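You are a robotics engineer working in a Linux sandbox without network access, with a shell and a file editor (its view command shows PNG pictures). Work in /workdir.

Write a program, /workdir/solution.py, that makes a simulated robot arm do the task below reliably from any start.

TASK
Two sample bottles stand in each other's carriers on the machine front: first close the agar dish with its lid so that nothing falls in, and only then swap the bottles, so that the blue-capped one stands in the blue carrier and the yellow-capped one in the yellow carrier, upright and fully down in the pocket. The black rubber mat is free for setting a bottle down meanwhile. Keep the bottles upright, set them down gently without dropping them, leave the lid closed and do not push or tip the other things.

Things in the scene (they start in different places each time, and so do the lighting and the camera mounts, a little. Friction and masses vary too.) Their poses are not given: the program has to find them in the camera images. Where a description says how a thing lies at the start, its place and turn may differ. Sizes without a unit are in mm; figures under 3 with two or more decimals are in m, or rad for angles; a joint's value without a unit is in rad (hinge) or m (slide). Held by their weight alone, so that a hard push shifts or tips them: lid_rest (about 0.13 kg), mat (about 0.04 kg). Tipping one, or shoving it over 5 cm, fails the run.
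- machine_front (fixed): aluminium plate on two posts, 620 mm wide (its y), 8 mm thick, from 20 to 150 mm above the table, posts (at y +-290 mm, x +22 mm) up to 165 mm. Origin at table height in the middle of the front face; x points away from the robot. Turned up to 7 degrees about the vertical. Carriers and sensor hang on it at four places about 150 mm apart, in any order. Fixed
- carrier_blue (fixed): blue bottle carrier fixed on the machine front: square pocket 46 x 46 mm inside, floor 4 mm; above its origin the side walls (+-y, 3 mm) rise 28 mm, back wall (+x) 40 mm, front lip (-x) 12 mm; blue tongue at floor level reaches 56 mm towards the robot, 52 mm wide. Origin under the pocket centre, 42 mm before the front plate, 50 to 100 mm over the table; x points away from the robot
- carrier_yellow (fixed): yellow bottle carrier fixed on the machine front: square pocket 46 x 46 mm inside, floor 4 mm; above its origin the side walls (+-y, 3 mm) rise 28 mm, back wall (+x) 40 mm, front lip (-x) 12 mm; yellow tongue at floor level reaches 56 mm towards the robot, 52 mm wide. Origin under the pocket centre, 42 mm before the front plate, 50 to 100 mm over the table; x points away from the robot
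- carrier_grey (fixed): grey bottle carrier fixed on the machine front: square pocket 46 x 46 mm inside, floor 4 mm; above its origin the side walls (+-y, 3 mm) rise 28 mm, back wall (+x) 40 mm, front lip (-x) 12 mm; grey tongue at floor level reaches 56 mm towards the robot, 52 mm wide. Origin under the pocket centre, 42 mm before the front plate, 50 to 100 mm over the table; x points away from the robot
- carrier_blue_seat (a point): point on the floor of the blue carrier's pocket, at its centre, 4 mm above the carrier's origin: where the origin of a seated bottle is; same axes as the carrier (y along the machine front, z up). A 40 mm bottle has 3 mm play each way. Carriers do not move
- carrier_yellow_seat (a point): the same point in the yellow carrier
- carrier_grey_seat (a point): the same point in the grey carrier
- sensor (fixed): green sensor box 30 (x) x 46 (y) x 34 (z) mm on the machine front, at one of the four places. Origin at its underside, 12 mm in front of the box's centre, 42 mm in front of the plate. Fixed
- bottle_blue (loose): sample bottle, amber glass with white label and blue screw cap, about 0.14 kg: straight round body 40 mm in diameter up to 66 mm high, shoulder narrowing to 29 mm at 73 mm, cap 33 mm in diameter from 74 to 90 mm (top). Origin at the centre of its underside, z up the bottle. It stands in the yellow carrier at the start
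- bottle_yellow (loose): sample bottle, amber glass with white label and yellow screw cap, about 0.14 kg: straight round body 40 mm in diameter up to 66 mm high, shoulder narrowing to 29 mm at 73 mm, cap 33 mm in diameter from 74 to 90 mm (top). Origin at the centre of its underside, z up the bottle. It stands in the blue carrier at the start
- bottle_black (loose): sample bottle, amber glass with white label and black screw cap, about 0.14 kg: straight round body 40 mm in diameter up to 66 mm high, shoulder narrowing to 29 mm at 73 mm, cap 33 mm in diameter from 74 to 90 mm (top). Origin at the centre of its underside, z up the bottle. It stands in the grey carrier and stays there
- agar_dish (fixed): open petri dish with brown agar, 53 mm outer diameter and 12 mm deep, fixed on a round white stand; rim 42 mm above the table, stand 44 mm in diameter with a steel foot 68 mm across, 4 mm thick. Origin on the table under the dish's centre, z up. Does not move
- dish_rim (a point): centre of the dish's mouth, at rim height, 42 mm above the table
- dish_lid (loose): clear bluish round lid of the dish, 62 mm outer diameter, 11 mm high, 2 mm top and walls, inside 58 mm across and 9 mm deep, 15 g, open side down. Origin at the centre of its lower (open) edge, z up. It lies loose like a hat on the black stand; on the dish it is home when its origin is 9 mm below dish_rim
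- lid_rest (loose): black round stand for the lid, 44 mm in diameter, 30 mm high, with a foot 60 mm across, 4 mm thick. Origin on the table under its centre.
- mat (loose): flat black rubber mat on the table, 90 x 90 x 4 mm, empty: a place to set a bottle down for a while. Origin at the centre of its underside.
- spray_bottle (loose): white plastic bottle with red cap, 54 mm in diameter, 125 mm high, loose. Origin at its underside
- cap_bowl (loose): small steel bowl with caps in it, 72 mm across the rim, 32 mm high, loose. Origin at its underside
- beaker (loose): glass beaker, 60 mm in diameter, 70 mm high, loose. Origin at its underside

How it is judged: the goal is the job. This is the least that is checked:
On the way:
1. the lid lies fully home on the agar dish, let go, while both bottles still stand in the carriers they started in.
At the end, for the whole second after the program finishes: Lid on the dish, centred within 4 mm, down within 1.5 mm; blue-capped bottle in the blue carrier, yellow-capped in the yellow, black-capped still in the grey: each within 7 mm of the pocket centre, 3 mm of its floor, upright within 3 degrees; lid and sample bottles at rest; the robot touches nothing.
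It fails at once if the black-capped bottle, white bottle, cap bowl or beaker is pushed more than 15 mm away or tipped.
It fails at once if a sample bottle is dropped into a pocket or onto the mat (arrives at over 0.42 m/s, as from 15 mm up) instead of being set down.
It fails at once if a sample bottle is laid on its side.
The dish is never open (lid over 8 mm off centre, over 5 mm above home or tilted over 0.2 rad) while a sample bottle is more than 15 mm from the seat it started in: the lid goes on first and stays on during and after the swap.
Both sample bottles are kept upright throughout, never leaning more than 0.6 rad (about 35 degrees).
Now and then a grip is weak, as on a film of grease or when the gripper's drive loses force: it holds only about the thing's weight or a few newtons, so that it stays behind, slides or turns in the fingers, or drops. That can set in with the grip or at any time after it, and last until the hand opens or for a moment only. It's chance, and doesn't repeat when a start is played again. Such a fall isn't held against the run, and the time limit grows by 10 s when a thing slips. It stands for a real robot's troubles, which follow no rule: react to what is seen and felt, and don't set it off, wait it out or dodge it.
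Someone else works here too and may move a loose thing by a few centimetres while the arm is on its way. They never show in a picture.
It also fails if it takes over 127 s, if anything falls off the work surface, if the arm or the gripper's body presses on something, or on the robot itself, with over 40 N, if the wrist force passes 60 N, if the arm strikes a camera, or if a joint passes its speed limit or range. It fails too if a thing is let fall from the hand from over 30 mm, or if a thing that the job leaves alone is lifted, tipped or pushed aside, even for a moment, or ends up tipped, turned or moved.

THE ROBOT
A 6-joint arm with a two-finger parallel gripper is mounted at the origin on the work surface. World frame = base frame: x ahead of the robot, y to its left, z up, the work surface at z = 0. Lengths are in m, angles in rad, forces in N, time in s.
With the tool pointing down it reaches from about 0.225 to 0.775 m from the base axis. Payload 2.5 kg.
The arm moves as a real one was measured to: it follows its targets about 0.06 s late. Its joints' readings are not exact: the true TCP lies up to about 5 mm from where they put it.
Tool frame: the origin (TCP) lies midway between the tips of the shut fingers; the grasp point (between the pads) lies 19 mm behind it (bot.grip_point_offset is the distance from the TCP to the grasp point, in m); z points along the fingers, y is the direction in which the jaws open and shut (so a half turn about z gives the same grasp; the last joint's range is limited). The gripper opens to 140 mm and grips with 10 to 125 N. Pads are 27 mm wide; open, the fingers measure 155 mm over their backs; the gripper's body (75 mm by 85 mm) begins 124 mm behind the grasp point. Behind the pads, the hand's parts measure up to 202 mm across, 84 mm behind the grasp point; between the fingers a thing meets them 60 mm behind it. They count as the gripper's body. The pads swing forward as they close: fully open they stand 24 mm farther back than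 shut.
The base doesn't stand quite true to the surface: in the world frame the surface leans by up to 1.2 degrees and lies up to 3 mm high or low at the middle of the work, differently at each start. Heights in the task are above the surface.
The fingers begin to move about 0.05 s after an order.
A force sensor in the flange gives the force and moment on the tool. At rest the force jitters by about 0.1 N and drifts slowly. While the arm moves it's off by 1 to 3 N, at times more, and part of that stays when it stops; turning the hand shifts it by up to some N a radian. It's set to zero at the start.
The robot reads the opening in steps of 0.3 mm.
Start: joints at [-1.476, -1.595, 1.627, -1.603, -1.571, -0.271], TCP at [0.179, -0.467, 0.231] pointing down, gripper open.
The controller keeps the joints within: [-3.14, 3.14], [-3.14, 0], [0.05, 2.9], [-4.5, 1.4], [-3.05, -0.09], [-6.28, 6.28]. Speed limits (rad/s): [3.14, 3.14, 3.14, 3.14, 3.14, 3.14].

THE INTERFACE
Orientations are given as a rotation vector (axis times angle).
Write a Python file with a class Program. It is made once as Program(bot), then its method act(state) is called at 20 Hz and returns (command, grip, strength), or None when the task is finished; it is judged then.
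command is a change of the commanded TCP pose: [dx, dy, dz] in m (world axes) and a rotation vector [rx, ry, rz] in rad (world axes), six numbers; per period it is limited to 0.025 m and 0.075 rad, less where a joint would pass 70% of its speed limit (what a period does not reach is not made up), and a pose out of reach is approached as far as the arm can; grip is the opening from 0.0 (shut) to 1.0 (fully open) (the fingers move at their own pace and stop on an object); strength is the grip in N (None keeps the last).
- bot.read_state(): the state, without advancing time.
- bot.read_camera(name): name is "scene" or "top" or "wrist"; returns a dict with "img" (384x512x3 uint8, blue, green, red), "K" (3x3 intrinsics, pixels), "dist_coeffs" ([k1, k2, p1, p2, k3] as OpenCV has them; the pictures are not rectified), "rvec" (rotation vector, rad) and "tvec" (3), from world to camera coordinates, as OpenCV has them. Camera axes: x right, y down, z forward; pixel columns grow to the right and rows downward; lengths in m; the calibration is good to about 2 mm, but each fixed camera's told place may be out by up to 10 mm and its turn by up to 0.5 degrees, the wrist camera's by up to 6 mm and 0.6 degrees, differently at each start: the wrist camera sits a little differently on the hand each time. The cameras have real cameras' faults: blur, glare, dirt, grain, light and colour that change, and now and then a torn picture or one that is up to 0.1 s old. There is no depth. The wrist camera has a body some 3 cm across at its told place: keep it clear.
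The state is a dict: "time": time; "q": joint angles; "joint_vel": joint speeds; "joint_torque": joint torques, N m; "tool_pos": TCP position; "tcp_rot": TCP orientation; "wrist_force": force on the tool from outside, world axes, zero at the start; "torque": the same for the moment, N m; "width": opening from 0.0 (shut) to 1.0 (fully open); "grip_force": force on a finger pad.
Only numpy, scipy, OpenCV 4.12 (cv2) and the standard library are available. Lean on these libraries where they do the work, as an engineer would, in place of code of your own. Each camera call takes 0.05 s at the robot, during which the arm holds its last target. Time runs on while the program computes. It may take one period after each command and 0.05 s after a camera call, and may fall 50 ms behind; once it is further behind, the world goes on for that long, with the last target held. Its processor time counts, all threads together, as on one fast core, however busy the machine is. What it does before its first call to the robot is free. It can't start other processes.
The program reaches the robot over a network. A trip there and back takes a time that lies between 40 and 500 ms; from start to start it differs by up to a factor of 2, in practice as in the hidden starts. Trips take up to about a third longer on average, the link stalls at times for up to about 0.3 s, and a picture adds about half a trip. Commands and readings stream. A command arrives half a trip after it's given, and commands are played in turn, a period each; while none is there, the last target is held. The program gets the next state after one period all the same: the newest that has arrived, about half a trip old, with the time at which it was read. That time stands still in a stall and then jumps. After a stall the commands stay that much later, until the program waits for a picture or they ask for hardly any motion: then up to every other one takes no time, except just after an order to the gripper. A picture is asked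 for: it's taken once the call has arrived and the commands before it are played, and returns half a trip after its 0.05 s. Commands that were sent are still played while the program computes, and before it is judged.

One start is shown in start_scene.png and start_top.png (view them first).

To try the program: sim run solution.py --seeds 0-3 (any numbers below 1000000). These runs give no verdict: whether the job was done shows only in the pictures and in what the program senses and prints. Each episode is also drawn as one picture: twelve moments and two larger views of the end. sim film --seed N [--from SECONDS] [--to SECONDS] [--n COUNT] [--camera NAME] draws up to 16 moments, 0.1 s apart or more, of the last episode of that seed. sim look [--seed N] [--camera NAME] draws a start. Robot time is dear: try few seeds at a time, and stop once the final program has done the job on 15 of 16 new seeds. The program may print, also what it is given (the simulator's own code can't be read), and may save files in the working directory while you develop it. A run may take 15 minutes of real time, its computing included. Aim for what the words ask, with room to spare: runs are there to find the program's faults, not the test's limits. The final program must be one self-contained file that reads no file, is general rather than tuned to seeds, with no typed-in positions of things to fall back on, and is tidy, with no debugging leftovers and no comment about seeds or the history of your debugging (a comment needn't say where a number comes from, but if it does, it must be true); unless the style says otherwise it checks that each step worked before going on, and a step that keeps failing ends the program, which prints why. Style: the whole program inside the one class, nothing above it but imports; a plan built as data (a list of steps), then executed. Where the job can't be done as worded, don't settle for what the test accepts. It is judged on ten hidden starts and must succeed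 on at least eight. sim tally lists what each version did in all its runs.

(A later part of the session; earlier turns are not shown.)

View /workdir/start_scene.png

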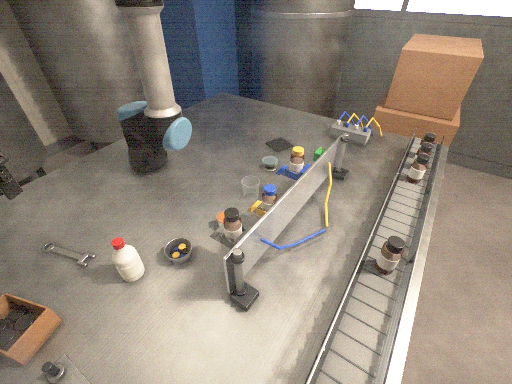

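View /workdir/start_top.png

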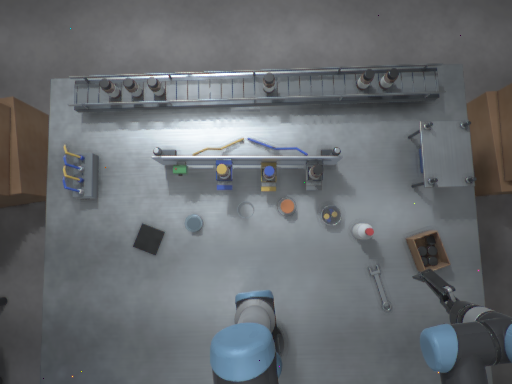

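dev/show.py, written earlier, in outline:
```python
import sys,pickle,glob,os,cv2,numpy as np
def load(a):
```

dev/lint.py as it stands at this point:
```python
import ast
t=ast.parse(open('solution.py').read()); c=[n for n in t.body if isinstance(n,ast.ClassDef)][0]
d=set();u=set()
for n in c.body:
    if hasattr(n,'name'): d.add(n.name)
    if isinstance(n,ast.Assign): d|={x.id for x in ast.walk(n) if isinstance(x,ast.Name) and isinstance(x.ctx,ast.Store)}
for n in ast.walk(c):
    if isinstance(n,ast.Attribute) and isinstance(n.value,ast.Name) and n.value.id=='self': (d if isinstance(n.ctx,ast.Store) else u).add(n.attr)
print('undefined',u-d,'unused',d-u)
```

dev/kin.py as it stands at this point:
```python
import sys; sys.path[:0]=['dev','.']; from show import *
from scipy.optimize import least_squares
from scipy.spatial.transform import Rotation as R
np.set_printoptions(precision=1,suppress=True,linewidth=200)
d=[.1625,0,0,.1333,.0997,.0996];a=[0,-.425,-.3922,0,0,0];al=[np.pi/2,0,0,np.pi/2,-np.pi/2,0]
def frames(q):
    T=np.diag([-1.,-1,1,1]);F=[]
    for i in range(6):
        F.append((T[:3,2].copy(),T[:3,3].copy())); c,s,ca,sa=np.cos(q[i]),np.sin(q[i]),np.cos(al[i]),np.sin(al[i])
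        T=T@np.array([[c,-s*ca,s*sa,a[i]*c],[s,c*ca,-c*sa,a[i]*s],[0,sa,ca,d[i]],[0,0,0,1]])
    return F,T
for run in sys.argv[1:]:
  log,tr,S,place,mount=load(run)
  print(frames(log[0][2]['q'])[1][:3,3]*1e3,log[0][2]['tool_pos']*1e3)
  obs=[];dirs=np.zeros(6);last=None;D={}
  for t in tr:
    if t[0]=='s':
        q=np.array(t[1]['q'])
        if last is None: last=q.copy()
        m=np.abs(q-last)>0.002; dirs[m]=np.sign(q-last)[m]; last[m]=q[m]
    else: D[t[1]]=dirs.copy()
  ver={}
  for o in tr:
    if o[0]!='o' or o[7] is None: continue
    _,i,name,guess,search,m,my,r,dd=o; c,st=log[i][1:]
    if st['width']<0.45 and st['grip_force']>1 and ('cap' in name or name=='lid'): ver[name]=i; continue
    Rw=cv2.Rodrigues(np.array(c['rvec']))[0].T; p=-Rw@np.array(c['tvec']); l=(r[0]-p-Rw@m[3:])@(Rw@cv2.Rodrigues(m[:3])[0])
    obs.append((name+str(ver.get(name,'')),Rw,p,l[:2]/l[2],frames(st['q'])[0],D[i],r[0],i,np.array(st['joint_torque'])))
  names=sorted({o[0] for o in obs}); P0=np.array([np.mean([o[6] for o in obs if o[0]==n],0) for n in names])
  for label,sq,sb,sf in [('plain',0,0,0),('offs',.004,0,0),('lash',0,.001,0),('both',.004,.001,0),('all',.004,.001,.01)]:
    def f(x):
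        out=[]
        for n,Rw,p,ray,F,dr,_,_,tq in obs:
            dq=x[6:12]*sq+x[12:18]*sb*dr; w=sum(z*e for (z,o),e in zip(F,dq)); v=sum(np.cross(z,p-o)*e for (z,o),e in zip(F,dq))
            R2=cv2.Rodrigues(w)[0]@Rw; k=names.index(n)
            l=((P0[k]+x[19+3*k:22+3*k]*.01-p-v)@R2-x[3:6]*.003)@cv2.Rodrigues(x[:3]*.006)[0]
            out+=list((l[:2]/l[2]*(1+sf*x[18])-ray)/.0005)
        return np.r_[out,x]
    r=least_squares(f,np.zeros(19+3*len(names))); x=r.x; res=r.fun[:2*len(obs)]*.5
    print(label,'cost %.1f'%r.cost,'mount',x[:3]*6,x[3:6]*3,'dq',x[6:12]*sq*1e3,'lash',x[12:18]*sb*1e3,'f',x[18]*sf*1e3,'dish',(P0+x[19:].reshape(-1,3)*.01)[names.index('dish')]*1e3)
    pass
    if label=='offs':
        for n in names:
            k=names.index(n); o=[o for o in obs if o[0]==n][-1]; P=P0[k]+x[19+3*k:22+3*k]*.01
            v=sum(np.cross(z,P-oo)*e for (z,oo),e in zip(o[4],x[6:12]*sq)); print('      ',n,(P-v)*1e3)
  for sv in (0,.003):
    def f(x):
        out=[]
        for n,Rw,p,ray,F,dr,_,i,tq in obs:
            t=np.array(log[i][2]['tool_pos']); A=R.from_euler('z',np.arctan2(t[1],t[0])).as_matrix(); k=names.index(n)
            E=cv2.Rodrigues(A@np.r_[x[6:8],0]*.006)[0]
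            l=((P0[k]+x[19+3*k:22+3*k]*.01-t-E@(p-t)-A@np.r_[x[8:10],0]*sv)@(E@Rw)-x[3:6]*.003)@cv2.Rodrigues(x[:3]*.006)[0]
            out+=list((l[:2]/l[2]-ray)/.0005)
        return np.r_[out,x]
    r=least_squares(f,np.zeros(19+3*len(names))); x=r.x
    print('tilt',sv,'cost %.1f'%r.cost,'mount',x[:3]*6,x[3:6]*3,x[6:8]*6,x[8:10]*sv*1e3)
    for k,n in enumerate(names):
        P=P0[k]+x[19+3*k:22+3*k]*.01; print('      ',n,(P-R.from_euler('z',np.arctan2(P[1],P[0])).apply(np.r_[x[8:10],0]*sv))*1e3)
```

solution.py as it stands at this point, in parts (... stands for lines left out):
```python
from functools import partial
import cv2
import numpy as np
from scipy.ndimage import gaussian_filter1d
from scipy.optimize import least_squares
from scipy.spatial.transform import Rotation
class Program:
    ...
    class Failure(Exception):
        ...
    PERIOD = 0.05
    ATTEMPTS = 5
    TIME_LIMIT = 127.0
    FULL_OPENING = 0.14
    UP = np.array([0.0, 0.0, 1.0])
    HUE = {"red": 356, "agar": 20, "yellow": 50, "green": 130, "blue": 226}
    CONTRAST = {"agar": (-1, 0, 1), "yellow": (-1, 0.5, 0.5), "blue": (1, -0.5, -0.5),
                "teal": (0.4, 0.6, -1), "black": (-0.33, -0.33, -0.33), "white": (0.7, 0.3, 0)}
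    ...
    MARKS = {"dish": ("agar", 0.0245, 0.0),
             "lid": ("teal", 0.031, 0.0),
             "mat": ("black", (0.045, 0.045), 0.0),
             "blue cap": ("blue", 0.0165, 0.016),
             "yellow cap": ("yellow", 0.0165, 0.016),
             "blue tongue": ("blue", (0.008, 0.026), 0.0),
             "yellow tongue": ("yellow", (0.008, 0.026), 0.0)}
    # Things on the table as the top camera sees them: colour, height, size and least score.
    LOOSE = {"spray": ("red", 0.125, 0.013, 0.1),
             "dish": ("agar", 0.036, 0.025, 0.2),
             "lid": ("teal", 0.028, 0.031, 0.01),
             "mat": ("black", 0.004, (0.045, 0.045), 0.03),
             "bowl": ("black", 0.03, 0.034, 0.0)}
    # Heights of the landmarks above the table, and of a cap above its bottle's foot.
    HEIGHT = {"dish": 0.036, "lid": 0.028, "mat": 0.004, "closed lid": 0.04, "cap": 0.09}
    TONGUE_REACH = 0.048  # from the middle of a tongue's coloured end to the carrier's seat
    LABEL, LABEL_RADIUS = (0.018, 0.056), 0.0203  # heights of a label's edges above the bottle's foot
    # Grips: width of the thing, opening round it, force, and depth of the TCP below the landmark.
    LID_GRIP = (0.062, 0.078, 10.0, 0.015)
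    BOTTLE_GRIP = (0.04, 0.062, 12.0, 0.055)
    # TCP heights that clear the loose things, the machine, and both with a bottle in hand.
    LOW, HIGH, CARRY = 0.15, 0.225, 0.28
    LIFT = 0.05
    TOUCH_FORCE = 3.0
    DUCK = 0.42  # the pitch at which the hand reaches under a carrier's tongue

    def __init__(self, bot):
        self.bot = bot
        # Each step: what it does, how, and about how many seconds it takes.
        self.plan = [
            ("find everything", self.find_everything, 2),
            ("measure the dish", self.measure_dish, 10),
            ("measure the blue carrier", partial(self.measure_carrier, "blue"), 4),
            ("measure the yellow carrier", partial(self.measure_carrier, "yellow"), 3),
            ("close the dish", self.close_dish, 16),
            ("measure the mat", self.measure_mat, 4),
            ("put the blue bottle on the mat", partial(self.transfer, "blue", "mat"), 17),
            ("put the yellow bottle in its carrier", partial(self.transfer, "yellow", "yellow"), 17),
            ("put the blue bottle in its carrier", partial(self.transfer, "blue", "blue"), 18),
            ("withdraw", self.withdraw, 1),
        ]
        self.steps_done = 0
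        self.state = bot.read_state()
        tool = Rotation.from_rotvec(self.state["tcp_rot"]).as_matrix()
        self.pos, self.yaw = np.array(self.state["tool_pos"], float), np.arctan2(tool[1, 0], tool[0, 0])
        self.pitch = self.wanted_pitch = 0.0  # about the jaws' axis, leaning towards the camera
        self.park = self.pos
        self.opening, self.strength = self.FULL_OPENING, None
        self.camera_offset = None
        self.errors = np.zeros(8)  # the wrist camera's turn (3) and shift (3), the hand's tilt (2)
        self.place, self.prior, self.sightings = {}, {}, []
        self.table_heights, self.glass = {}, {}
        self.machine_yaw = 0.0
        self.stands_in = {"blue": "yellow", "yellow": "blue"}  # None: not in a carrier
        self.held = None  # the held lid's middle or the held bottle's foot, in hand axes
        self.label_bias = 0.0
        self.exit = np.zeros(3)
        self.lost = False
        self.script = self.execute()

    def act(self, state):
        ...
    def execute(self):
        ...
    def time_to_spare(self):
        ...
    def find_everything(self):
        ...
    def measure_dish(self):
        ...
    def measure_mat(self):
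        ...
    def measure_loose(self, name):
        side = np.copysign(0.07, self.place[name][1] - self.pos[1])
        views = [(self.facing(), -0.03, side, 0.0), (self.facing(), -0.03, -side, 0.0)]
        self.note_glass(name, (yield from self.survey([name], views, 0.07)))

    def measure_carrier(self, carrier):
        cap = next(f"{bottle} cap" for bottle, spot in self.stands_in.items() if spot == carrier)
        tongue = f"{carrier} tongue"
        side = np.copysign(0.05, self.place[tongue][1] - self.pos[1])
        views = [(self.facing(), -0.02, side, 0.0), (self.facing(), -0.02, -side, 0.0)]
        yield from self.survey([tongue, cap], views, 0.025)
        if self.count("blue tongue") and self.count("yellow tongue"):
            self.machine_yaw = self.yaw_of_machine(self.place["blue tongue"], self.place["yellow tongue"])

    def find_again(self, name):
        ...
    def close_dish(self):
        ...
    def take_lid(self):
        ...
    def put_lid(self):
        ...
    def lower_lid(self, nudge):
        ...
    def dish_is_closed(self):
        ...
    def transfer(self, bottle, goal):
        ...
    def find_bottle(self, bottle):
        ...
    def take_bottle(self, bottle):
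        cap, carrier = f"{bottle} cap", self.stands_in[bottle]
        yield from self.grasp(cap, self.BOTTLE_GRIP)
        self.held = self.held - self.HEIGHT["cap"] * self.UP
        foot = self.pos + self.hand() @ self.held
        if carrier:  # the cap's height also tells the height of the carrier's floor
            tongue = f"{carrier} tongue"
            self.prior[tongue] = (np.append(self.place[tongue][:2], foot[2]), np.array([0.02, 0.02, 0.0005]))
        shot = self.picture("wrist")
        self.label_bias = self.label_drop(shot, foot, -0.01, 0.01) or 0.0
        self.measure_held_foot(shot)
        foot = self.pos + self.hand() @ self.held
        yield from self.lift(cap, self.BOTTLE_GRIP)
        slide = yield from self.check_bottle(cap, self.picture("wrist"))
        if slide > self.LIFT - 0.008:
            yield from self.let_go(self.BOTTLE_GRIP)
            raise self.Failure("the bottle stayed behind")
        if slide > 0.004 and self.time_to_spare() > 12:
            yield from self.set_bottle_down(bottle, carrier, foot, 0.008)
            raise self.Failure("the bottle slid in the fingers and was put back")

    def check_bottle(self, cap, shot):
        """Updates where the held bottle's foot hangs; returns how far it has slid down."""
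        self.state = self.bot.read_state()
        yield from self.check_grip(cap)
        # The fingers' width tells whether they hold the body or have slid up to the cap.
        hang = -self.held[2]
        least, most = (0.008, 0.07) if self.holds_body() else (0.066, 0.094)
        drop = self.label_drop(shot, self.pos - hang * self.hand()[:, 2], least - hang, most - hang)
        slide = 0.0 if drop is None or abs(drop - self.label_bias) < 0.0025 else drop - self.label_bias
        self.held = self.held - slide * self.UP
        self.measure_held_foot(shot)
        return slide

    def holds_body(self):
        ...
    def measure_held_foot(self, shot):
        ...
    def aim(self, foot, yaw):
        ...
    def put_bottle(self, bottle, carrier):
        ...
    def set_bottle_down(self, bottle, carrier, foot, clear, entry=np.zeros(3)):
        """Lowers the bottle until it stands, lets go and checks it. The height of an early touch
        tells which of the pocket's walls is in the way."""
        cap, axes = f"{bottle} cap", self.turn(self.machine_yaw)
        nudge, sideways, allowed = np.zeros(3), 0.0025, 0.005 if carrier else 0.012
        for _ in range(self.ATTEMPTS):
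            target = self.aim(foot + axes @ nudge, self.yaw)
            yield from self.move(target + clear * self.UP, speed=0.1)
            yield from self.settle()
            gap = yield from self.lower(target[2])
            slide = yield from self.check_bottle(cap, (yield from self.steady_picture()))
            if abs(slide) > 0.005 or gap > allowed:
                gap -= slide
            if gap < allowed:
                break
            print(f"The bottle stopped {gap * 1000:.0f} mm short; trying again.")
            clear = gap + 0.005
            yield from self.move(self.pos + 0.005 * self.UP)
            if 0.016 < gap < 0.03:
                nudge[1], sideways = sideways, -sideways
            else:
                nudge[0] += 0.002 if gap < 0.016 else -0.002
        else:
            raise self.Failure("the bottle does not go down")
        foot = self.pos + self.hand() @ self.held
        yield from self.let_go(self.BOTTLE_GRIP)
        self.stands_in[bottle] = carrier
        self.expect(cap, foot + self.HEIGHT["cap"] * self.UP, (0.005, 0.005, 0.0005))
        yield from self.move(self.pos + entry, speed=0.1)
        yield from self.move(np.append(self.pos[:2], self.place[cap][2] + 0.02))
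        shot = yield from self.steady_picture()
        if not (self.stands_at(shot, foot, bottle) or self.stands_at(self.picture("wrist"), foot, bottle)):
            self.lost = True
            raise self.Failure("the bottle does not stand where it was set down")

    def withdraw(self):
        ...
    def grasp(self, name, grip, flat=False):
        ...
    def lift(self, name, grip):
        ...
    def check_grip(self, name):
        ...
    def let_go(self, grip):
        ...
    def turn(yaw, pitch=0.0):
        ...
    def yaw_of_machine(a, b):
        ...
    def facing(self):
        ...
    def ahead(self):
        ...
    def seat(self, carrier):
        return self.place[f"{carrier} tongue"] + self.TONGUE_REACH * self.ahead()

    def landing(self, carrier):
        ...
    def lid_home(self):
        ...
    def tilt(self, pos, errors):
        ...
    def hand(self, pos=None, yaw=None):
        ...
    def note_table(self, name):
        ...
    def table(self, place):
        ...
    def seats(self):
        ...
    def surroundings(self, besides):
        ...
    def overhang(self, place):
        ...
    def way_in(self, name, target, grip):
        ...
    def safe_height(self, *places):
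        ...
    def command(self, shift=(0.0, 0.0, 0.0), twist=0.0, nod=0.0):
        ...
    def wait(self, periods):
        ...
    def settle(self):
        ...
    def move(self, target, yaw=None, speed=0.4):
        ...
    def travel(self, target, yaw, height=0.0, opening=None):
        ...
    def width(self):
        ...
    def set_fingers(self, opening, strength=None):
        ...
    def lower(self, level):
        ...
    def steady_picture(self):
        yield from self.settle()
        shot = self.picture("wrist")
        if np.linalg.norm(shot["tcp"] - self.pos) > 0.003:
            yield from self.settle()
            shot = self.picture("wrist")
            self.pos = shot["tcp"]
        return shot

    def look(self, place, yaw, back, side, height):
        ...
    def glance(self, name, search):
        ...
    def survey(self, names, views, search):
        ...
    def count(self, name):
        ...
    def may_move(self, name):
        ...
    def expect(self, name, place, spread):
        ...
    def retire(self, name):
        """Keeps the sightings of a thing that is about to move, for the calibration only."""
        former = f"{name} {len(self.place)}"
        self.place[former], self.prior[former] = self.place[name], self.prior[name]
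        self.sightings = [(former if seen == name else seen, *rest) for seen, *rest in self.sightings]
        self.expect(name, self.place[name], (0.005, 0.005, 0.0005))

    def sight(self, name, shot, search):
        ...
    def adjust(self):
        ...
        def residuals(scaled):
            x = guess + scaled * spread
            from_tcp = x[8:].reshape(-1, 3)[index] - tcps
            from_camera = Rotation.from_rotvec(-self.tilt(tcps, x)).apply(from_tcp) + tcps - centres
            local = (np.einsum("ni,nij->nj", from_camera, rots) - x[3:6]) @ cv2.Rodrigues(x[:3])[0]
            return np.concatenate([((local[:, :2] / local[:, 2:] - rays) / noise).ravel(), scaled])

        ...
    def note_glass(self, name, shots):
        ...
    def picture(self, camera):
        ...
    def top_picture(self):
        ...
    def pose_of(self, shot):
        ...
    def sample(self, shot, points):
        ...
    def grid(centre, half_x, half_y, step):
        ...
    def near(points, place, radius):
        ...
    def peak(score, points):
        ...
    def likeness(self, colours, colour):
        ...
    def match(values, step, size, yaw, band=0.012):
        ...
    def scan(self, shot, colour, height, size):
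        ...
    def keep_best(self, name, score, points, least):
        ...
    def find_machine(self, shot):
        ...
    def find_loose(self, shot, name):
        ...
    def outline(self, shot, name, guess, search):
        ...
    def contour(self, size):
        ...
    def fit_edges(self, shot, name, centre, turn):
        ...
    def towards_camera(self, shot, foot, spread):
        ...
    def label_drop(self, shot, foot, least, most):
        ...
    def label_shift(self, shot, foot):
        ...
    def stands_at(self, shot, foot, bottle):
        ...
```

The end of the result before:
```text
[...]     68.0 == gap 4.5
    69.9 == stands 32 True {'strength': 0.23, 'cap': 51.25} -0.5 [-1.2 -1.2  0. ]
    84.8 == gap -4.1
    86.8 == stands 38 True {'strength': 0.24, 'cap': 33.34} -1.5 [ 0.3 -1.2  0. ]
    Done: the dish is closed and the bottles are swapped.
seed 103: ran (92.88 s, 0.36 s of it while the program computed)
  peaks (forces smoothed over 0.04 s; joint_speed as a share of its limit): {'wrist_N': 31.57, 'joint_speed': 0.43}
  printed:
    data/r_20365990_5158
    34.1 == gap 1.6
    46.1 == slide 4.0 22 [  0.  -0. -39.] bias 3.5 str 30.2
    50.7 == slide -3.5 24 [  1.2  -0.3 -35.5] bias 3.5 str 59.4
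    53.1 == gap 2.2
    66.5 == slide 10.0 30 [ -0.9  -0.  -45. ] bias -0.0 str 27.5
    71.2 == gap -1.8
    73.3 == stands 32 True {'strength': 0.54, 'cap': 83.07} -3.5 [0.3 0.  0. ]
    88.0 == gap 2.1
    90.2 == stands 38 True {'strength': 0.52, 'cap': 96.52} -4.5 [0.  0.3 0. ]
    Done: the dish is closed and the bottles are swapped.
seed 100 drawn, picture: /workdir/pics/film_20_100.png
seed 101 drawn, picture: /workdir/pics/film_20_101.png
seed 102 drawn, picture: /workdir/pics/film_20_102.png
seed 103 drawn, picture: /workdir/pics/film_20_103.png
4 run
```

```bash
cd /workdir; for f in data/r_20366087_5156.txt data/r_20365962_5154.txt; do sed -n '/measure the blue/,/close the dish/p;/blue bottle on the mat/,$p' $f | grep -v -e fingers -e way_in -e lower | cut -c1-130; done
```

```text
13.9 == measure the blue carrier
16.9   outline 9 blue tongue [ -2.9 -10.6   0. ] str 0.87 sup 0.75 gr -0.19 rms 0.10
16.9      -> [548.8 102.5  83. ] mount [ 0.9  0.9 -1.5  0.1 -3.9 -0.7  5.2  0.1] res [-0. -0.]
16.9   outline 9 yellow cap [ -5.8 -10.3   0. ] str 0.54 sup 1.00 gr 0.72 rms 0.05
16.9      -> [597.9  95.3 175.7] mount [ 0.9  0.9 -1.5  0.1 -3.9 -0.6  5.2  0.1] res [-0. -0.]
18.2   outline 10 blue tongue [-0.5  3.8  0. ] str 0.86 sup 1.00 gr 0.34 rms 0.37
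18.2      -> [547.8 100.7  95. ] mount [ 0.3 -0.1 -0.4  0.4 -4.2 -0.6  6.   0.3] res [ 0.  -0.6]
18.2   outline 10 yellow cap [-0.2  2.2  0. ] str 0.69 sup 1.00 gr 0.26 rms 0.17
18.2      -> [596.2  94.3 181. ] mount [-0.2 -0.4  0.5  0.5 -4.4 -0.5  6.4  0.8] res [ 0.  -0.4]
18.2 == measure the yellow carrier
19.5   outline 11 yellow tongue [-3.6 -3.4  0. ] str 0.67 sup 0.75 gr 0.99 rms 0.16
19.5      -> [567.  245.9  78.7] mount [-0.2 -0.4  0.5  0.5 -4.4 -0.5  6.4  0.9] res [-0. -0.]
19.5   outline 11 blue cap [-9.  -2.3  0. ] str 0.78 sup 1.00 gr 1.06 rms 0.11
19.5      -> [619.2 239.  172.9] mount [-0.3 -0.3  0.5  0.5 -4.5 -0.5  6.4  0.9] res [-0. -0.]
20.9   outline 12 yellow tongue [ 0.3 -4.   0. ] str 0.61 sup 0.75 gr 0.51 rms 0.19
20.9      -> [566.1 247.9  93.2] mount [-0.3 -0.5  0.6  0.5 -4.5 -0.3  6.5  0.9] res [-0.   0.2]
20.9   outline 12 blue cap [ 0.4 -6.   0. ] str 0.87 sup 1.00 gr 0.78 rms 0.11
20.9      -> [614.7 242.3 188.8] mount [-0.3 -0.6  1.1  0.5 -4.6 -0.2  6.5  1. ] res [0.  0.5]
20.9 == close the dish
42.7 == put the blue bottle on the mat
45.9   outline 20 blue cap [-0.3 -0.   0. ] str 0.90 sup 1.00 gr -0.42 rms 0.12
45.9      -> [615.2 242.5 188.8] mount [ 1.5 -1.3  0.6  0.9 -3.8 -0.1  6.4 -0.8] res [-0.  -0.9]
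49.9    slide 0.0 22 [  0.9   0.  -35. ] bias 1.5 str 51.4
53.5    slide 0.0 23 [  0.6   0.  -35. ] bias 1.5 str 62.1
53.5   outline 23 mat [0.2 0.1 0. ] str 1.05 sup 1.00 gr -1.19 rms 0.18
53.5      -> [ 365.2 -330.6    7.2] mount [ 0.8 -1.4  0.5  1.  -3.1 -4.7  7.1 -0.3] res [0.1 0.3]
55.9 == slide -2.5 24 [  0.9   0.3 -32.5] bias 1.5 str 30.5
55.9   outline 24 mat [-0.1 -0.2  0. ] str 0.63 sup 0.67 gr -0.92 rms 0.09
55.9      -> [ 365.2 -330.4    7.3] mount [-0.  -1.   0.5  0.8 -3.4 -4.7  7.4  0.6] res [-0.1 -0. ]
59.0 == gap -2.1
59.6    slide 0.0 25 [  1.8   0.6 -32.5] bias 1.5 str 27.9
61.0   stands 26 True {'strength': 0.44, 'cap': 64.95} -9.0 None
61.0 == put the yellow bottle in its carrier
64.3   outline 27 yellow cap [-0.1  0.2  0. ] str 0.71 sup 1.00 gr -0.26 rms 0.17
64.3      -> [596.3  94.4 185.5] mount [-0.2 -1.1  0.6  0.8 -3.5 -4.7  7.3  0.6] res [ 0.7 -0.5]
68.3    slide 0.0 29 [  0.9   0.3 -35. ] bias 1.0 str 45.7
70.9    slide 0.0 30 [  0.9   0.3 -35. ] bias 1.0 str 34.0
70.9   outline 30 yellow tongue [-0.2  0.1  0. ] str 0.74 sup 1.00 gr 0.49 rms 0.11
70.9      -> [566.  248.1  98.5] mount [-0.2 -1.2  0.6  0.9 -3.9 -2.6  7.3  0.4] res [ 0.  -0.4]
73.6 == gap 6.2
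74.4    slide 0.0 31 [  1.5   0.3 -35. ] bias 1.0 str 43.0
75.6 == gap 5.9
76.2 == slide 3.5 32 [  0.6   0.  -38.5] bias 1.0 str 40.1
77.5 == stands 33 True {'strength': 0.49, 'cap': 119.73} -0.5 [-2.4  0.   0. ]
77.5 == put the blue bottle in its carrier
81.5   outline 34 blue cap [-1.  -0.5  0. ] str 0.88 sup 1.00 gr -0.17 rms 0.11
81.5      -> [ 365.3 -330.2   95.2] mount [-0.2 -1.2  0.6  0.9 -4.  -2.6  7.3  0.4] res [-0. -0.]
85.7    slide 0.0 36 [  1.2   0.3 -35. ] bias 1.0 str 27.8
89.6    slide 0.0 37 [  0.9   0.3 -35. ] bias 1.0 str 50.8
89.6   outline 37 blue tongue [-0.1  0.4  0. ] str 0.89 sup 1.00 gr -0.13 rms 0.06
89.6      -> [547.9 100.7  95.7] mount [-0.3 -1.3  0.6  0.9 -4.  -2.5  7.2  0.4] res [ 1.  -0.2]
94.1 == gap -3.6
94.8    slide 0.0 38 [  1.2   0.3 -35. ] bias 1.0 str 40.6
96.1 == stands 39 True {'strength': 0.44, 'cap': 111.2} -4.0 [ 1.2 -0.3  0. ]
96.1 == withdraw
11.2 == measure the blue carrier
14.9   outline 9 blue tongue [11.3 19.2  0. ] str 0.88 sup 0.75 gr -0.25 rms 0.22
14.9      -> [609.9 235.3  85.5] mount [-0.8 -2.1  4.1  0.8  1.5  0.4  8.4 -1.7] res [0. 0.]
14.9   outline 9 yellow cap [ 5.7 19.7  0. ] str 0.83 sup 1.00 gr 0.58 rms 0.07
14.9      -> [659.2 228.7 175.2] mount [-0.7 -2.2  4.   0.9  1.5  0.4  8.6 -1.7] res [0. 0.]
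16.2   outline 10 blue tongue [-0.6 -2.   0. ] str 0.88 sup 0.77 gr 0.42 rms 0.29
16.2      -> [610.2 236.4  91.5] mount [-0.6 -1.7  2.9  0.8  1.5  0.5  8.7 -1.9] res [ 0.  -0.4]
16.2   outline 10 yellow cap [ 0.  -3.7  0. ] str 0.82 sup 1.00 gr 0.42 rms 0.08
16.2      -> [657.7 230.8 183.4] mount [-0.7 -1.7  4.5  0.7  1.4  0.6  8.1 -2.1] res [-0.1  0.6]
16.2 == measure the yellow carrier
17.4   outline 11 yellow tongue [ 5.8 13.   0. ] str 0.84 sup 0.78 gr -0.64 rms 0.21
17.4      -> [601.1  90.   75.7] mount [-0.7 -1.8  4.5  0.7  1.5  0.5  8.2 -2.2] res [0. 0.]
17.4   outline 11 blue cap [ 9.1 12.6  0. ] str 0.75 sup 1.00 gr -1.72 rms 0.17
17.4      -> [644.1  85.2 162.2] mount [-0.6 -1.8  4.4  0.7  1.5  0.5  8.3 -2.2] res [0. 0.]
18.5   outline 12 yellow tongue [ 0.  -6.4  0. ] str 0.83 sup 0.78 gr -0.91 rms 0.30
18.5      -> [602.5  93.1  46.7] mount [-0.7 -2.3  4.7  0.9  1.6  0.2  8.5 -1.9] res [-0.1 -0.5]
18.5   outline 12 blue cap [ 0.1 -6.1  0. ] str 0.80 sup 1.00 gr -1.47 rms 0.12
18.5      -> [648.8  87.7 140.9] mount [-0.7 -2.7  5.3  1.   1.6  0.1  8.6 -1.7] res [-0.1 -0.7]
18.5 == close the dish
39.2 == put the blue bottle on the mat
41.9   outline 20 blue cap [-0.5  0.1  0. ] str 0.87 sup 1.00 gr -0.40 rms 0.17
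41.9      -> [649.1  87.4 141.6] mount [-0.1 -1.6  5.5  0.5  1.9  0.   7.1 -3.4] res [ 0.1 -0.9]
45.8    slide 0.0 22 [  0.3   2.1 -35. ] bias 1.5 str 7.1
48.3    slide 0.0 23 [  0.3   2.1 -35. ] bias 1.5 str 0.4
48.3   outline 23 mat [-0.3 -0.3  0. ] str 0.63 sup 0.92 gr -0.31 rms 0.24
48.3      -> [444.5 397.4   1. ] mount [-0.4 -2.3  5.3  0.8  2.5 -3.   7.6 -2.5] res [-0.4 -0.4]
50.7    slide 0.0 24 [  0.    0.9 -35. ] bias 1.5 str 15.2
50.7   outline 24 mat [-0.4  0.8  0. ] str 0.51 sup 0.64 gr -0.32 rms 0.18
50.7      -> [444.  396.8   2.7] mount [-2.4 -3.7  5.4  1.3  1.5 -2.8  7.6  0.4] res [ 0.5 -0.2]
53.9 == gap -3.2
54.6    slide 0.0 25 [  0.    0.3 -35. ] bias 1.5 str 12.4
55.9   stands 26 True {'strength': 0.22, 'cap': 42.45} 1.0 None
55.9 == put the yellow bottle in its carrier
58.4   outline 27 yellow cap [-0.2  0.   0. ] str 0.87 sup 1.00 gr -0.31 rms 0.11
58.4      -> [657.3 231.  187. ] mount [-2.6 -3.8  5.4  1.4  1.5 -2.9  7.7  0.3] res [ 0.1 -0.7]
62.3    slide 0.0 29 [ -0.3   1.2 -35. ] bias 1.0 str 11.2
64.9    slide 0.0 30 [ -0.6   1.5 -35. ] bias 1.0 str 8.7
64.9   outline 30 yellow tongue [0.1 0.4 0. ] str 0.87 sup 1.00 gr 0.38 rms 0.26
64.9      -> [602.   92.5  51.6] mount [-2.8 -4.   5.5  1.4  1.6 -4.   7.4  0.6] res [1.  0.1]
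68.0 == gap 4.5
68.6    slide 0.0 31 [ -0.3   0.9 -35. ] bias 1.0 str 12.5
69.9 == stands 32 True {'strength': 0.23, 'cap': 51.25} -0.5 [-1.2 -1.2  0. ]
69.9 == put the blue bottle in its carrier
73.1   outline 33 blue cap [-0.4  1.5  0. ] str 0.89 sup 1.00 gr -0.04 rms 0.20
73.1      -> [444.3 395.9  89.5] mount [-2.8 -4.   5.5  1.5  1.6 -4.   7.5  0.6] res [ 0. -0.]
77.0    slide 0.0 35 [  0.3   0.6 -35. ] bias -0.0 str 15.8
80.2    slide 0.0 36 [ -0.    1.5 -35. ] bias -0.0 str 11.1
80.2   outline 36 blue tongue [0.1 0.6 0. ] str 0.89 sup 1.00 gr -0.28 rms 0.13
80.2      -> [609.6 235.9  96.9] mount [-2.8 -4.1  5.5  1.5  1.6 -3.7  7.5  0.8] res [1.5 0.2]
84.8 == gap -4.1
85.5    slide 0.0 37 [  0.3   0.9 -35. ] bias -0.0 str 15.1
86.8 == stands 38 True {'strength': 0.24, 'cap': 33.34} -1.5 [ 0.3 -1.2  0. ]
86.8 == withdraw
```

```bash
cd /workdir; cat > dev/kin2.py <<'E'
import sys; sys.path[:0]=['dev','.']; from show import *
from scipy.optimize import least_squares
from scipy.spatial.transform import Rotation as R
np.set_printoptions(precision=1,suppress=True,linewidth=200)
exec(open('dev/kin.py').read().split('for run')[0].split("linewidth=200)")[1])
for run in sys.argv[1:]:
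  log,tr=load(run)[:2]; obs=[];dirs=np.zeros(6);last=None;D={}; ver={}
  for t in tr:
    if t[0]=='s':
        q=np.array(t[1]['q'])
        if last is None: last=q.copy()
        m=np.abs(q-last)>0.003; dirs[m]=np.sign(q-last)[m]; last[m]=q[m]
    else: D[t[1]]=dirs.copy()
  for o in tr:
    if o[0]!='o' or o[7] is None: continue
    i,name=o[1:3]; c,st=log[i][1:]
    if st['grip_force']>1 and ('cap' in name or name=='lid'): ver[name]=1
    if name in ver or (name=='blue cap' and i>25): continue
    Rw=cv2.Rodrigues(np.array(c['rvec']))[0].T; p=-Rw@np.array(c['tvec']); l=(o[7][0]-o[9][1])@o[9][0]
    obs.append((name,Rw,p,l[:2]/l[2],frames(st['q'])[0],D[i],o[7][0]))
  names=sorted({o[0] for o in obs}); P0=np.array([np.mean([o[6] for o in obs if o[0]==n],0) for n in names]); ix=[names.index(o[0]) for o in obs]
  Z=np.array([[f[0] for f in o[4]] for o in obs]); V=np.array([[np.cross(f[0],o[2]-f[1]) for f in o[4]] for o in obs]); DR=np.array([o[5] for o in obs]); RW=np.array([o[1] for o in obs]); PP=np.array([o[2] for o in obs]); RAY=np.array([o[3] for o in obs])
  for label,sb,sf in [('offs',0,0),('lash',.001,0),('all ',.001,.01)]:
    def f(x):
        dq=x[6:12]*.005+x[12:18]*sb*DR; w=np.einsum('nj,njk->nk',dq,Z); v=np.einsum('nj,njk->nk',dq,V)
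        l=(np.einsum('ni,nij->nj',R.from_rotvec(-w).apply((P0+x[19:].reshape(-1,3)*.03)[ix]-PP-v),RW)-x[3:6]*.003)@cv2.Rodrigues(x[:3]*.006)[0]
        return np.r_[((l[:,:2]/l[:,2:]*(1+sf*x[18])-RAY)/.0005).ravel(),x]
    r=least_squares(f,np.zeros(19+3*len(names))); x=r.x; P=dict(zip(names,(P0+x[19:].reshape(-1,3)*.03)[:,2]*1e3))
    print(run,label,'cost %.1f'%r.cost,'dq',x[6:12]*5,'lash',x[12:18]*sb*1e3,'f %.1f'%(x[18]*sf*1e3),'cap-tongue %.1f %.1f'%(P['yellow cap']-P['blue tongue'],P['blue cap']-P['yellow tongue']),'dcap %.1f'%(P['yellow cap']-P['blue cap']))
E
python3 dev/kin2.py 5156 5154 5155 5158 26399 26401 17403
```

```text
5156 offs cost 10.4 dq [-0.3 -0.6 -1.9  2.1  7.8 -1.4] lash [ 0. -0.  0.  0.  0.  0.] f 0.0 cap-tongue 86.1 95.6 dcap -8.3
5156 lash cost 8.7 dq [-0.3 -1.  -1.6  1.8  6.8 -1.2] lash [ 0.2 -0.   0.4  0.5  0.  -0.1] f 0.0 cap-tongue 86.2 95.8 dcap -8.0
5156 all  cost 8.6 dq [-0.3 -1.1 -1.6  1.8  6.4 -1.2] lash [ 0.2  0.   0.4  0.5  0.  -0.1] f 3.9 cap-tongue 86.5 96.1 dcap -8.0
5154 offs cost 19.2 dq [-0.4 -0.9 -0.2  3.2  8.6  1.1] lash [ 0. -0. -0.  0. -0.  0.] f 0.0 cap-tongue 91.5 93.7 dcap 42.7
5154 lash cost 14.4 dq [-0.4 -0.   0.4  2.6  8.8  0.7] lash [-0.2  0.4 -0.1 -0.1 -0.  -1. ] f 0.0 cap-tongue 90.8 93.0 dcap 42.5
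5154 all  cost 13.8 dq [-0.4  0.7  0.8  2.6  8.3  0.8] lash [-0.2  0.4 -0.2 -0.1  0.  -0.8] f -6.9 cap-tongue 90.2 92.2 dcap 42.2
5155 offs cost 26.1 dq [-0.2  1.  -3.   3.1  6.3  3.4] lash [-0. -0.  0. -0. -0.  0.] f -0.0 cap-tongue 94.3 91.7 dcap 0.8
5155 lash cost 23.8 dq [-0.3  2.5 -4.8  3.2  6.1  3.4] lash [-0.1 -0.1  0.2  0.1  0.  -1. ] f 0.0 cap-tongue 94.1 91.4 dcap 0.7
5155 all  cost 23.7 dq [-0.2  2.5 -4.4  3.   6.2  3.4] lash [-0.1 -0.1  0.2  0.2 -0.  -1. ] f 2.4 cap-tongue 94.3 91.6 dcap 0.8
5158 offs cost 23.4 dq [-0.2 -1.3  0.9  0.5  6.3 -0.5] lash [-0. -0.  0.  0.  0. -0.] f -0.0 cap-tongue 90.9 91.6 dcap -9.4
5158 lash cost 19.3 dq [-0.2 -1.7  0.   2.1  6.2 -0.6] lash [-0.   0.7  0.  -0.  -0.  -0.7] f 0.0 cap-tongue 90.3 90.6 dcap -9.4
5158 all  cost 19.1 dq [-0.2 -1.5 -0.   2.1  6.2 -0.6] lash [-0.   0.6 -0.  -0.1  0.  -0.7] f -4.0 cap-tongue 90.0 90.3 dcap -9.4
26399 offs cost 12.0 dq [-0.3 -1.2 -3.7  5.4  6.2 -1.4] lash [-0.  0.  0. -0.  0.  0.] f -0.0 cap-tongue 88.9 89.5 dcap 14.5
26399 lash cost 9.4 dq [-0.3 -0.5 -2.5  4.3  5.8 -1.3] lash [-0.1 -0.5 -0.5 -0.3 -0.   0.1] f 0.0 cap-tongue 88.8 89.6 dcap 14.1
26399 all  cost 8.0 dq [-0.3 -1.2 -2.6  4.   5.6 -1.2] lash [-0.  -0.5 -0.3 -0.2  0.   0. ] f 11.0 cap-tongue 89.7 90.6 dcap 14.2
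26401 offs cost 13.3 dq [-0.2 -1.8  0.3  2.1  7.  -0.4] lash [ 0. -0.  0.  0.  0. -0.] f -0.0 cap-tongue 85.8 88.7 dcap -15.5
26401 lash cost 10.4 dq [-0.2 -1.3 -1.8  3.2  7.3 -0.5] lash [-0.2  0.5  0.2  0.3 -0.   0.1] f -0.0 cap-tongue 85.8 88.7 dcap -15.3
26401 all  cost 10.4 dq [-0.2 -1.2 -1.9  3.1  7.6 -0.6] lash [-0.2  0.5  0.2  0.3 -0.   0.2] f -2.3 cap-tongue 85.6 88.6 dcap -15.2
17403 offs cost 32.4 dq [-0.4 -1.8  4.1  1.6  8.3 -2.4] lash [ 0. -0. -0.  0. -0.  0.] f 0.0 cap-tongue 92.4 88.6 dcap 18.0
17403 lash cost 24.9 dq [-0.6 -2.   5.   1.   8.9 -2.8] lash [-0.3  0.2 -0.1  0.1  0.  -0.9] f 0.0 cap-tongue 91.7 87.6 dcap 17.5
17403 all  cost 24.8 dq [-0.6 -1.8  5.   0.9  8.8 -2.8] lash [-0.3  0.1 -0.2  0.1 -0.  -0.9] f -2.7 cap-tongue 91.5 87.5 dcap 17.4
```

```bash
cd /workdir; python3 - <<'E'
s=open('solution.py').read()
def rep(a,b,n=1):
    global s
    assert s.count(a)>=1,a
    s=s.replace(a,b)
def between(a,b,new):
    global s
    i=s.index(a); j=s.index(b,i) if b else len(s); s=s[:i]+new+s[j:]
between("        if carrier:  # the cap's height","        shot = self.picture","")
rep('''        return self.place[f"{carrier} tongue"] + self.TONGUE_REACH * self.ahead()''','''        """A carrier's seat: behind its tongue, and below the cap of the bottle that first stood in it."""
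        x, y, _ = self.place[f"{carrier} tongue"] + self.TONGUE_REACH * self.ahead()
        return np.array([x, y, self.place[self.first_cap[carrier]][2] - self.HEIGHT["cap"]])''')
rep("        self.held = None  # the held",'''        self.first_cap = {carrier: f"{bottle} cap" for bottle, carrier in self.stands_in.items()}
        self.held = None  # the held''')
rep('''        self.expect(name, self.place[name], (0.005, 0.005, 0.0005))

    def sight''','''        self.first_cap = {carrier: former if cap == name else cap for carrier, cap in self.first_cap.items()}
        self.expect(name, self.place[name], (0.005, 0.005, 0.0005))

    def sight''')
rep('''        cap = next(f"{bottle} cap" for bottle, spot in self.stands_in.items() if spot == carrier)
        tongue = f"{carrier} tongue"
''','''        tongue, cap = f"{carrier} tongue", self.first_cap[carrier]
''')
rep("np.copysign(0.07, self.place[name][1] - self.pos[1])","np.copysign(0.07, self.pos[1] - self.place[name][1])")
rep("np.copysign(0.05, self.place[tongue][1] - self.pos[1])","np.copysign(0.05, self.pos[1] - self.place[tongue][1])")
rep('"dish": 0.036, "lid": 0.028','"dish": 0.0335, "lid": 0.028'); rep('("agar", 0.036,','("agar", 0.0335,')
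rep('''        slide = 0.0 if drop is None or abs(drop - self.label_bias) < 0.0025 else drop - self.label_bias
        self.held = self.held - slide * self.UP
''','''        slide = 0.0 if drop is None else drop - self.label_bias
        if abs(slide) > self.LEAST_SLIDE:
            self.held = self.held - slide * self.UP
''')
rep("slide > 0.004 and","slide > self.LEAST_SLIDE and")
rep("    LIFT = 0.05\n","    LIFT = 0.05\n    LEAST_SLIDE = 0.004  # smaller slides cannot be told from changes of light\n")
between("        nudge, sideways, allowed","        else:\n            raise self.Failure(\"the bottle does not go",'''        nudge, sideways, allowed = np.zeros(3), 0.0025, 0.005 if carrier else 0.012
        for _ in range(self.ATTEMPTS):
            target = self.aim(foot + axes @ nudge, self.yaw)
            yield from self.move(target + clear * self.UP, speed=0.1)
            yield from self.settle()
            gap = yield from self.lower(target[2])
            slide = yield from self.check_bottle(cap, (yield from self.steady_picture()))
            if slide < -self.LEAST_SLIDE or gap > allowed:
                gap -= slide
            if gap < allowed:
                break
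            print(f"The bottle stopped {gap * 1000:.0f} mm short; trying again.")
            clear = gap + 0.005
            yield from self.move(self.pos + 0.005 * self.UP)
            if gap < 0.016:  # the front lip
                nudge[0], allowed = nudge[0] + 0.0025, 0.0065
            elif gap < 0.03:  # a side wall
                nudge[1], sideways = sideways, -sideways
            else:  # the back wall
                nudge[0] -= 0.0025
''')
open('solution.py','w').write(s)
E
python3 dev/lint.py
cat > dev/inject.py <<'E'

W=Program
class Program(W):
    """test only: puts the lid, and later the yellow bottle, down on the table and forgets where"""
    did=()
    def spot(s):
        T=[t[0][:2] for t in s.surroundings('')]+[s.place['mat'][:2]]
        C=[np.array([x,y]) for x in (.27,.3) for y in np.arange(-.3,.31,.05) if np.hypot(x,y)>.34]
        c=max(C,key=lambda c:min(np.linalg.norm(c-t) for t in T)); return np.append(c,s.table(c))
    def put_lid(s):
        if 'l' not in s.did:
            s.did+=('l',); p=s.spot(); yield from s.travel(p+[0,0,.02],s.yaw,.17); yield from s.settle(); yield from s.lower(p[2]-.003)
            yield from s.let_go(s.LID_GRIP); yield from s.move(s.pos+[0,0,.1]); yield from s.set_fingers(0.0,10); yield from s.travel(s.lid_home()+[0,0,.03],s.yaw); s.held=np.zeros(3)
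        yield from super().put_lid()
    def put_bottle(s,b,c):
        if 'b' not in s.did and INJ=='b':
            s.did+=('b',); p=s.spot(); yield from s.travel(p+[0,0,.05],s.yaw,.28); yield from s.settle(); yield from s.lower(p[2]+.035)
            h=s.held; yield from s.let_go(s.BOTTLE_GRIP); yield from s.move(s.pos+[0,0,.1]); yield from s.set_fingers(0.0,10); s.held=h
        yield from super().put_bottle(b,c)
E
(cat solution.py; echo "NSTEP=5;INJ='l'"; cat dev/wrap.py dev/inject.py) > dev/i1.py; (cat solution.py; echo "NSTEP=7;INJ='b'"; cat dev/wrap.py dev/inject.py; echo "Program.did=('l',)") > dev/i2.py; sim run dev/i1.py --seeds 104; sim run dev/i2.py --seeds 105
```

```text
undefined set() unused {'res', '__init__', 'beak', 'act'}
seed 104: stopped at 41.26 s: the force at the wrist passed 60 N (41.26 s, 0.17 s of it while the program computed)
  peaks (forces smoothed over 0.04 s; joint_speed as a share of its limit): {'wrist_N': 60.62, 'joint_speed': 0.42}
  printed:
    data/r_20662418_15753
    Failed to close the dish (attempt 1): the lid slipped out of the fingers.
    41.0 == gap -4.1
seed 104 drawn, picture: /workdir/pics/film_21_104.png
1 run
seed 105: ran (79.93 s, 0.42 s of it while the program computed)
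  peaks (forces smoothed over 0.04 s; joint_speed as a share of its limit): {'wrist_N': 26.18, 'joint_speed': 0.58}
  printed:
    data/r_20755083_17452
    30.8 == gap 0.7
    49.0 == gap -0.6
    Failed to put the blue bottle on the mat (attempt 1): the blue cap slipped out of the fingers.
    76.1 == gap -0.2
    Done: the dish is closed and the bottles are swapped.
seed 105 drawn, picture: /workdir/pics/film_22_105.png
1 run
```

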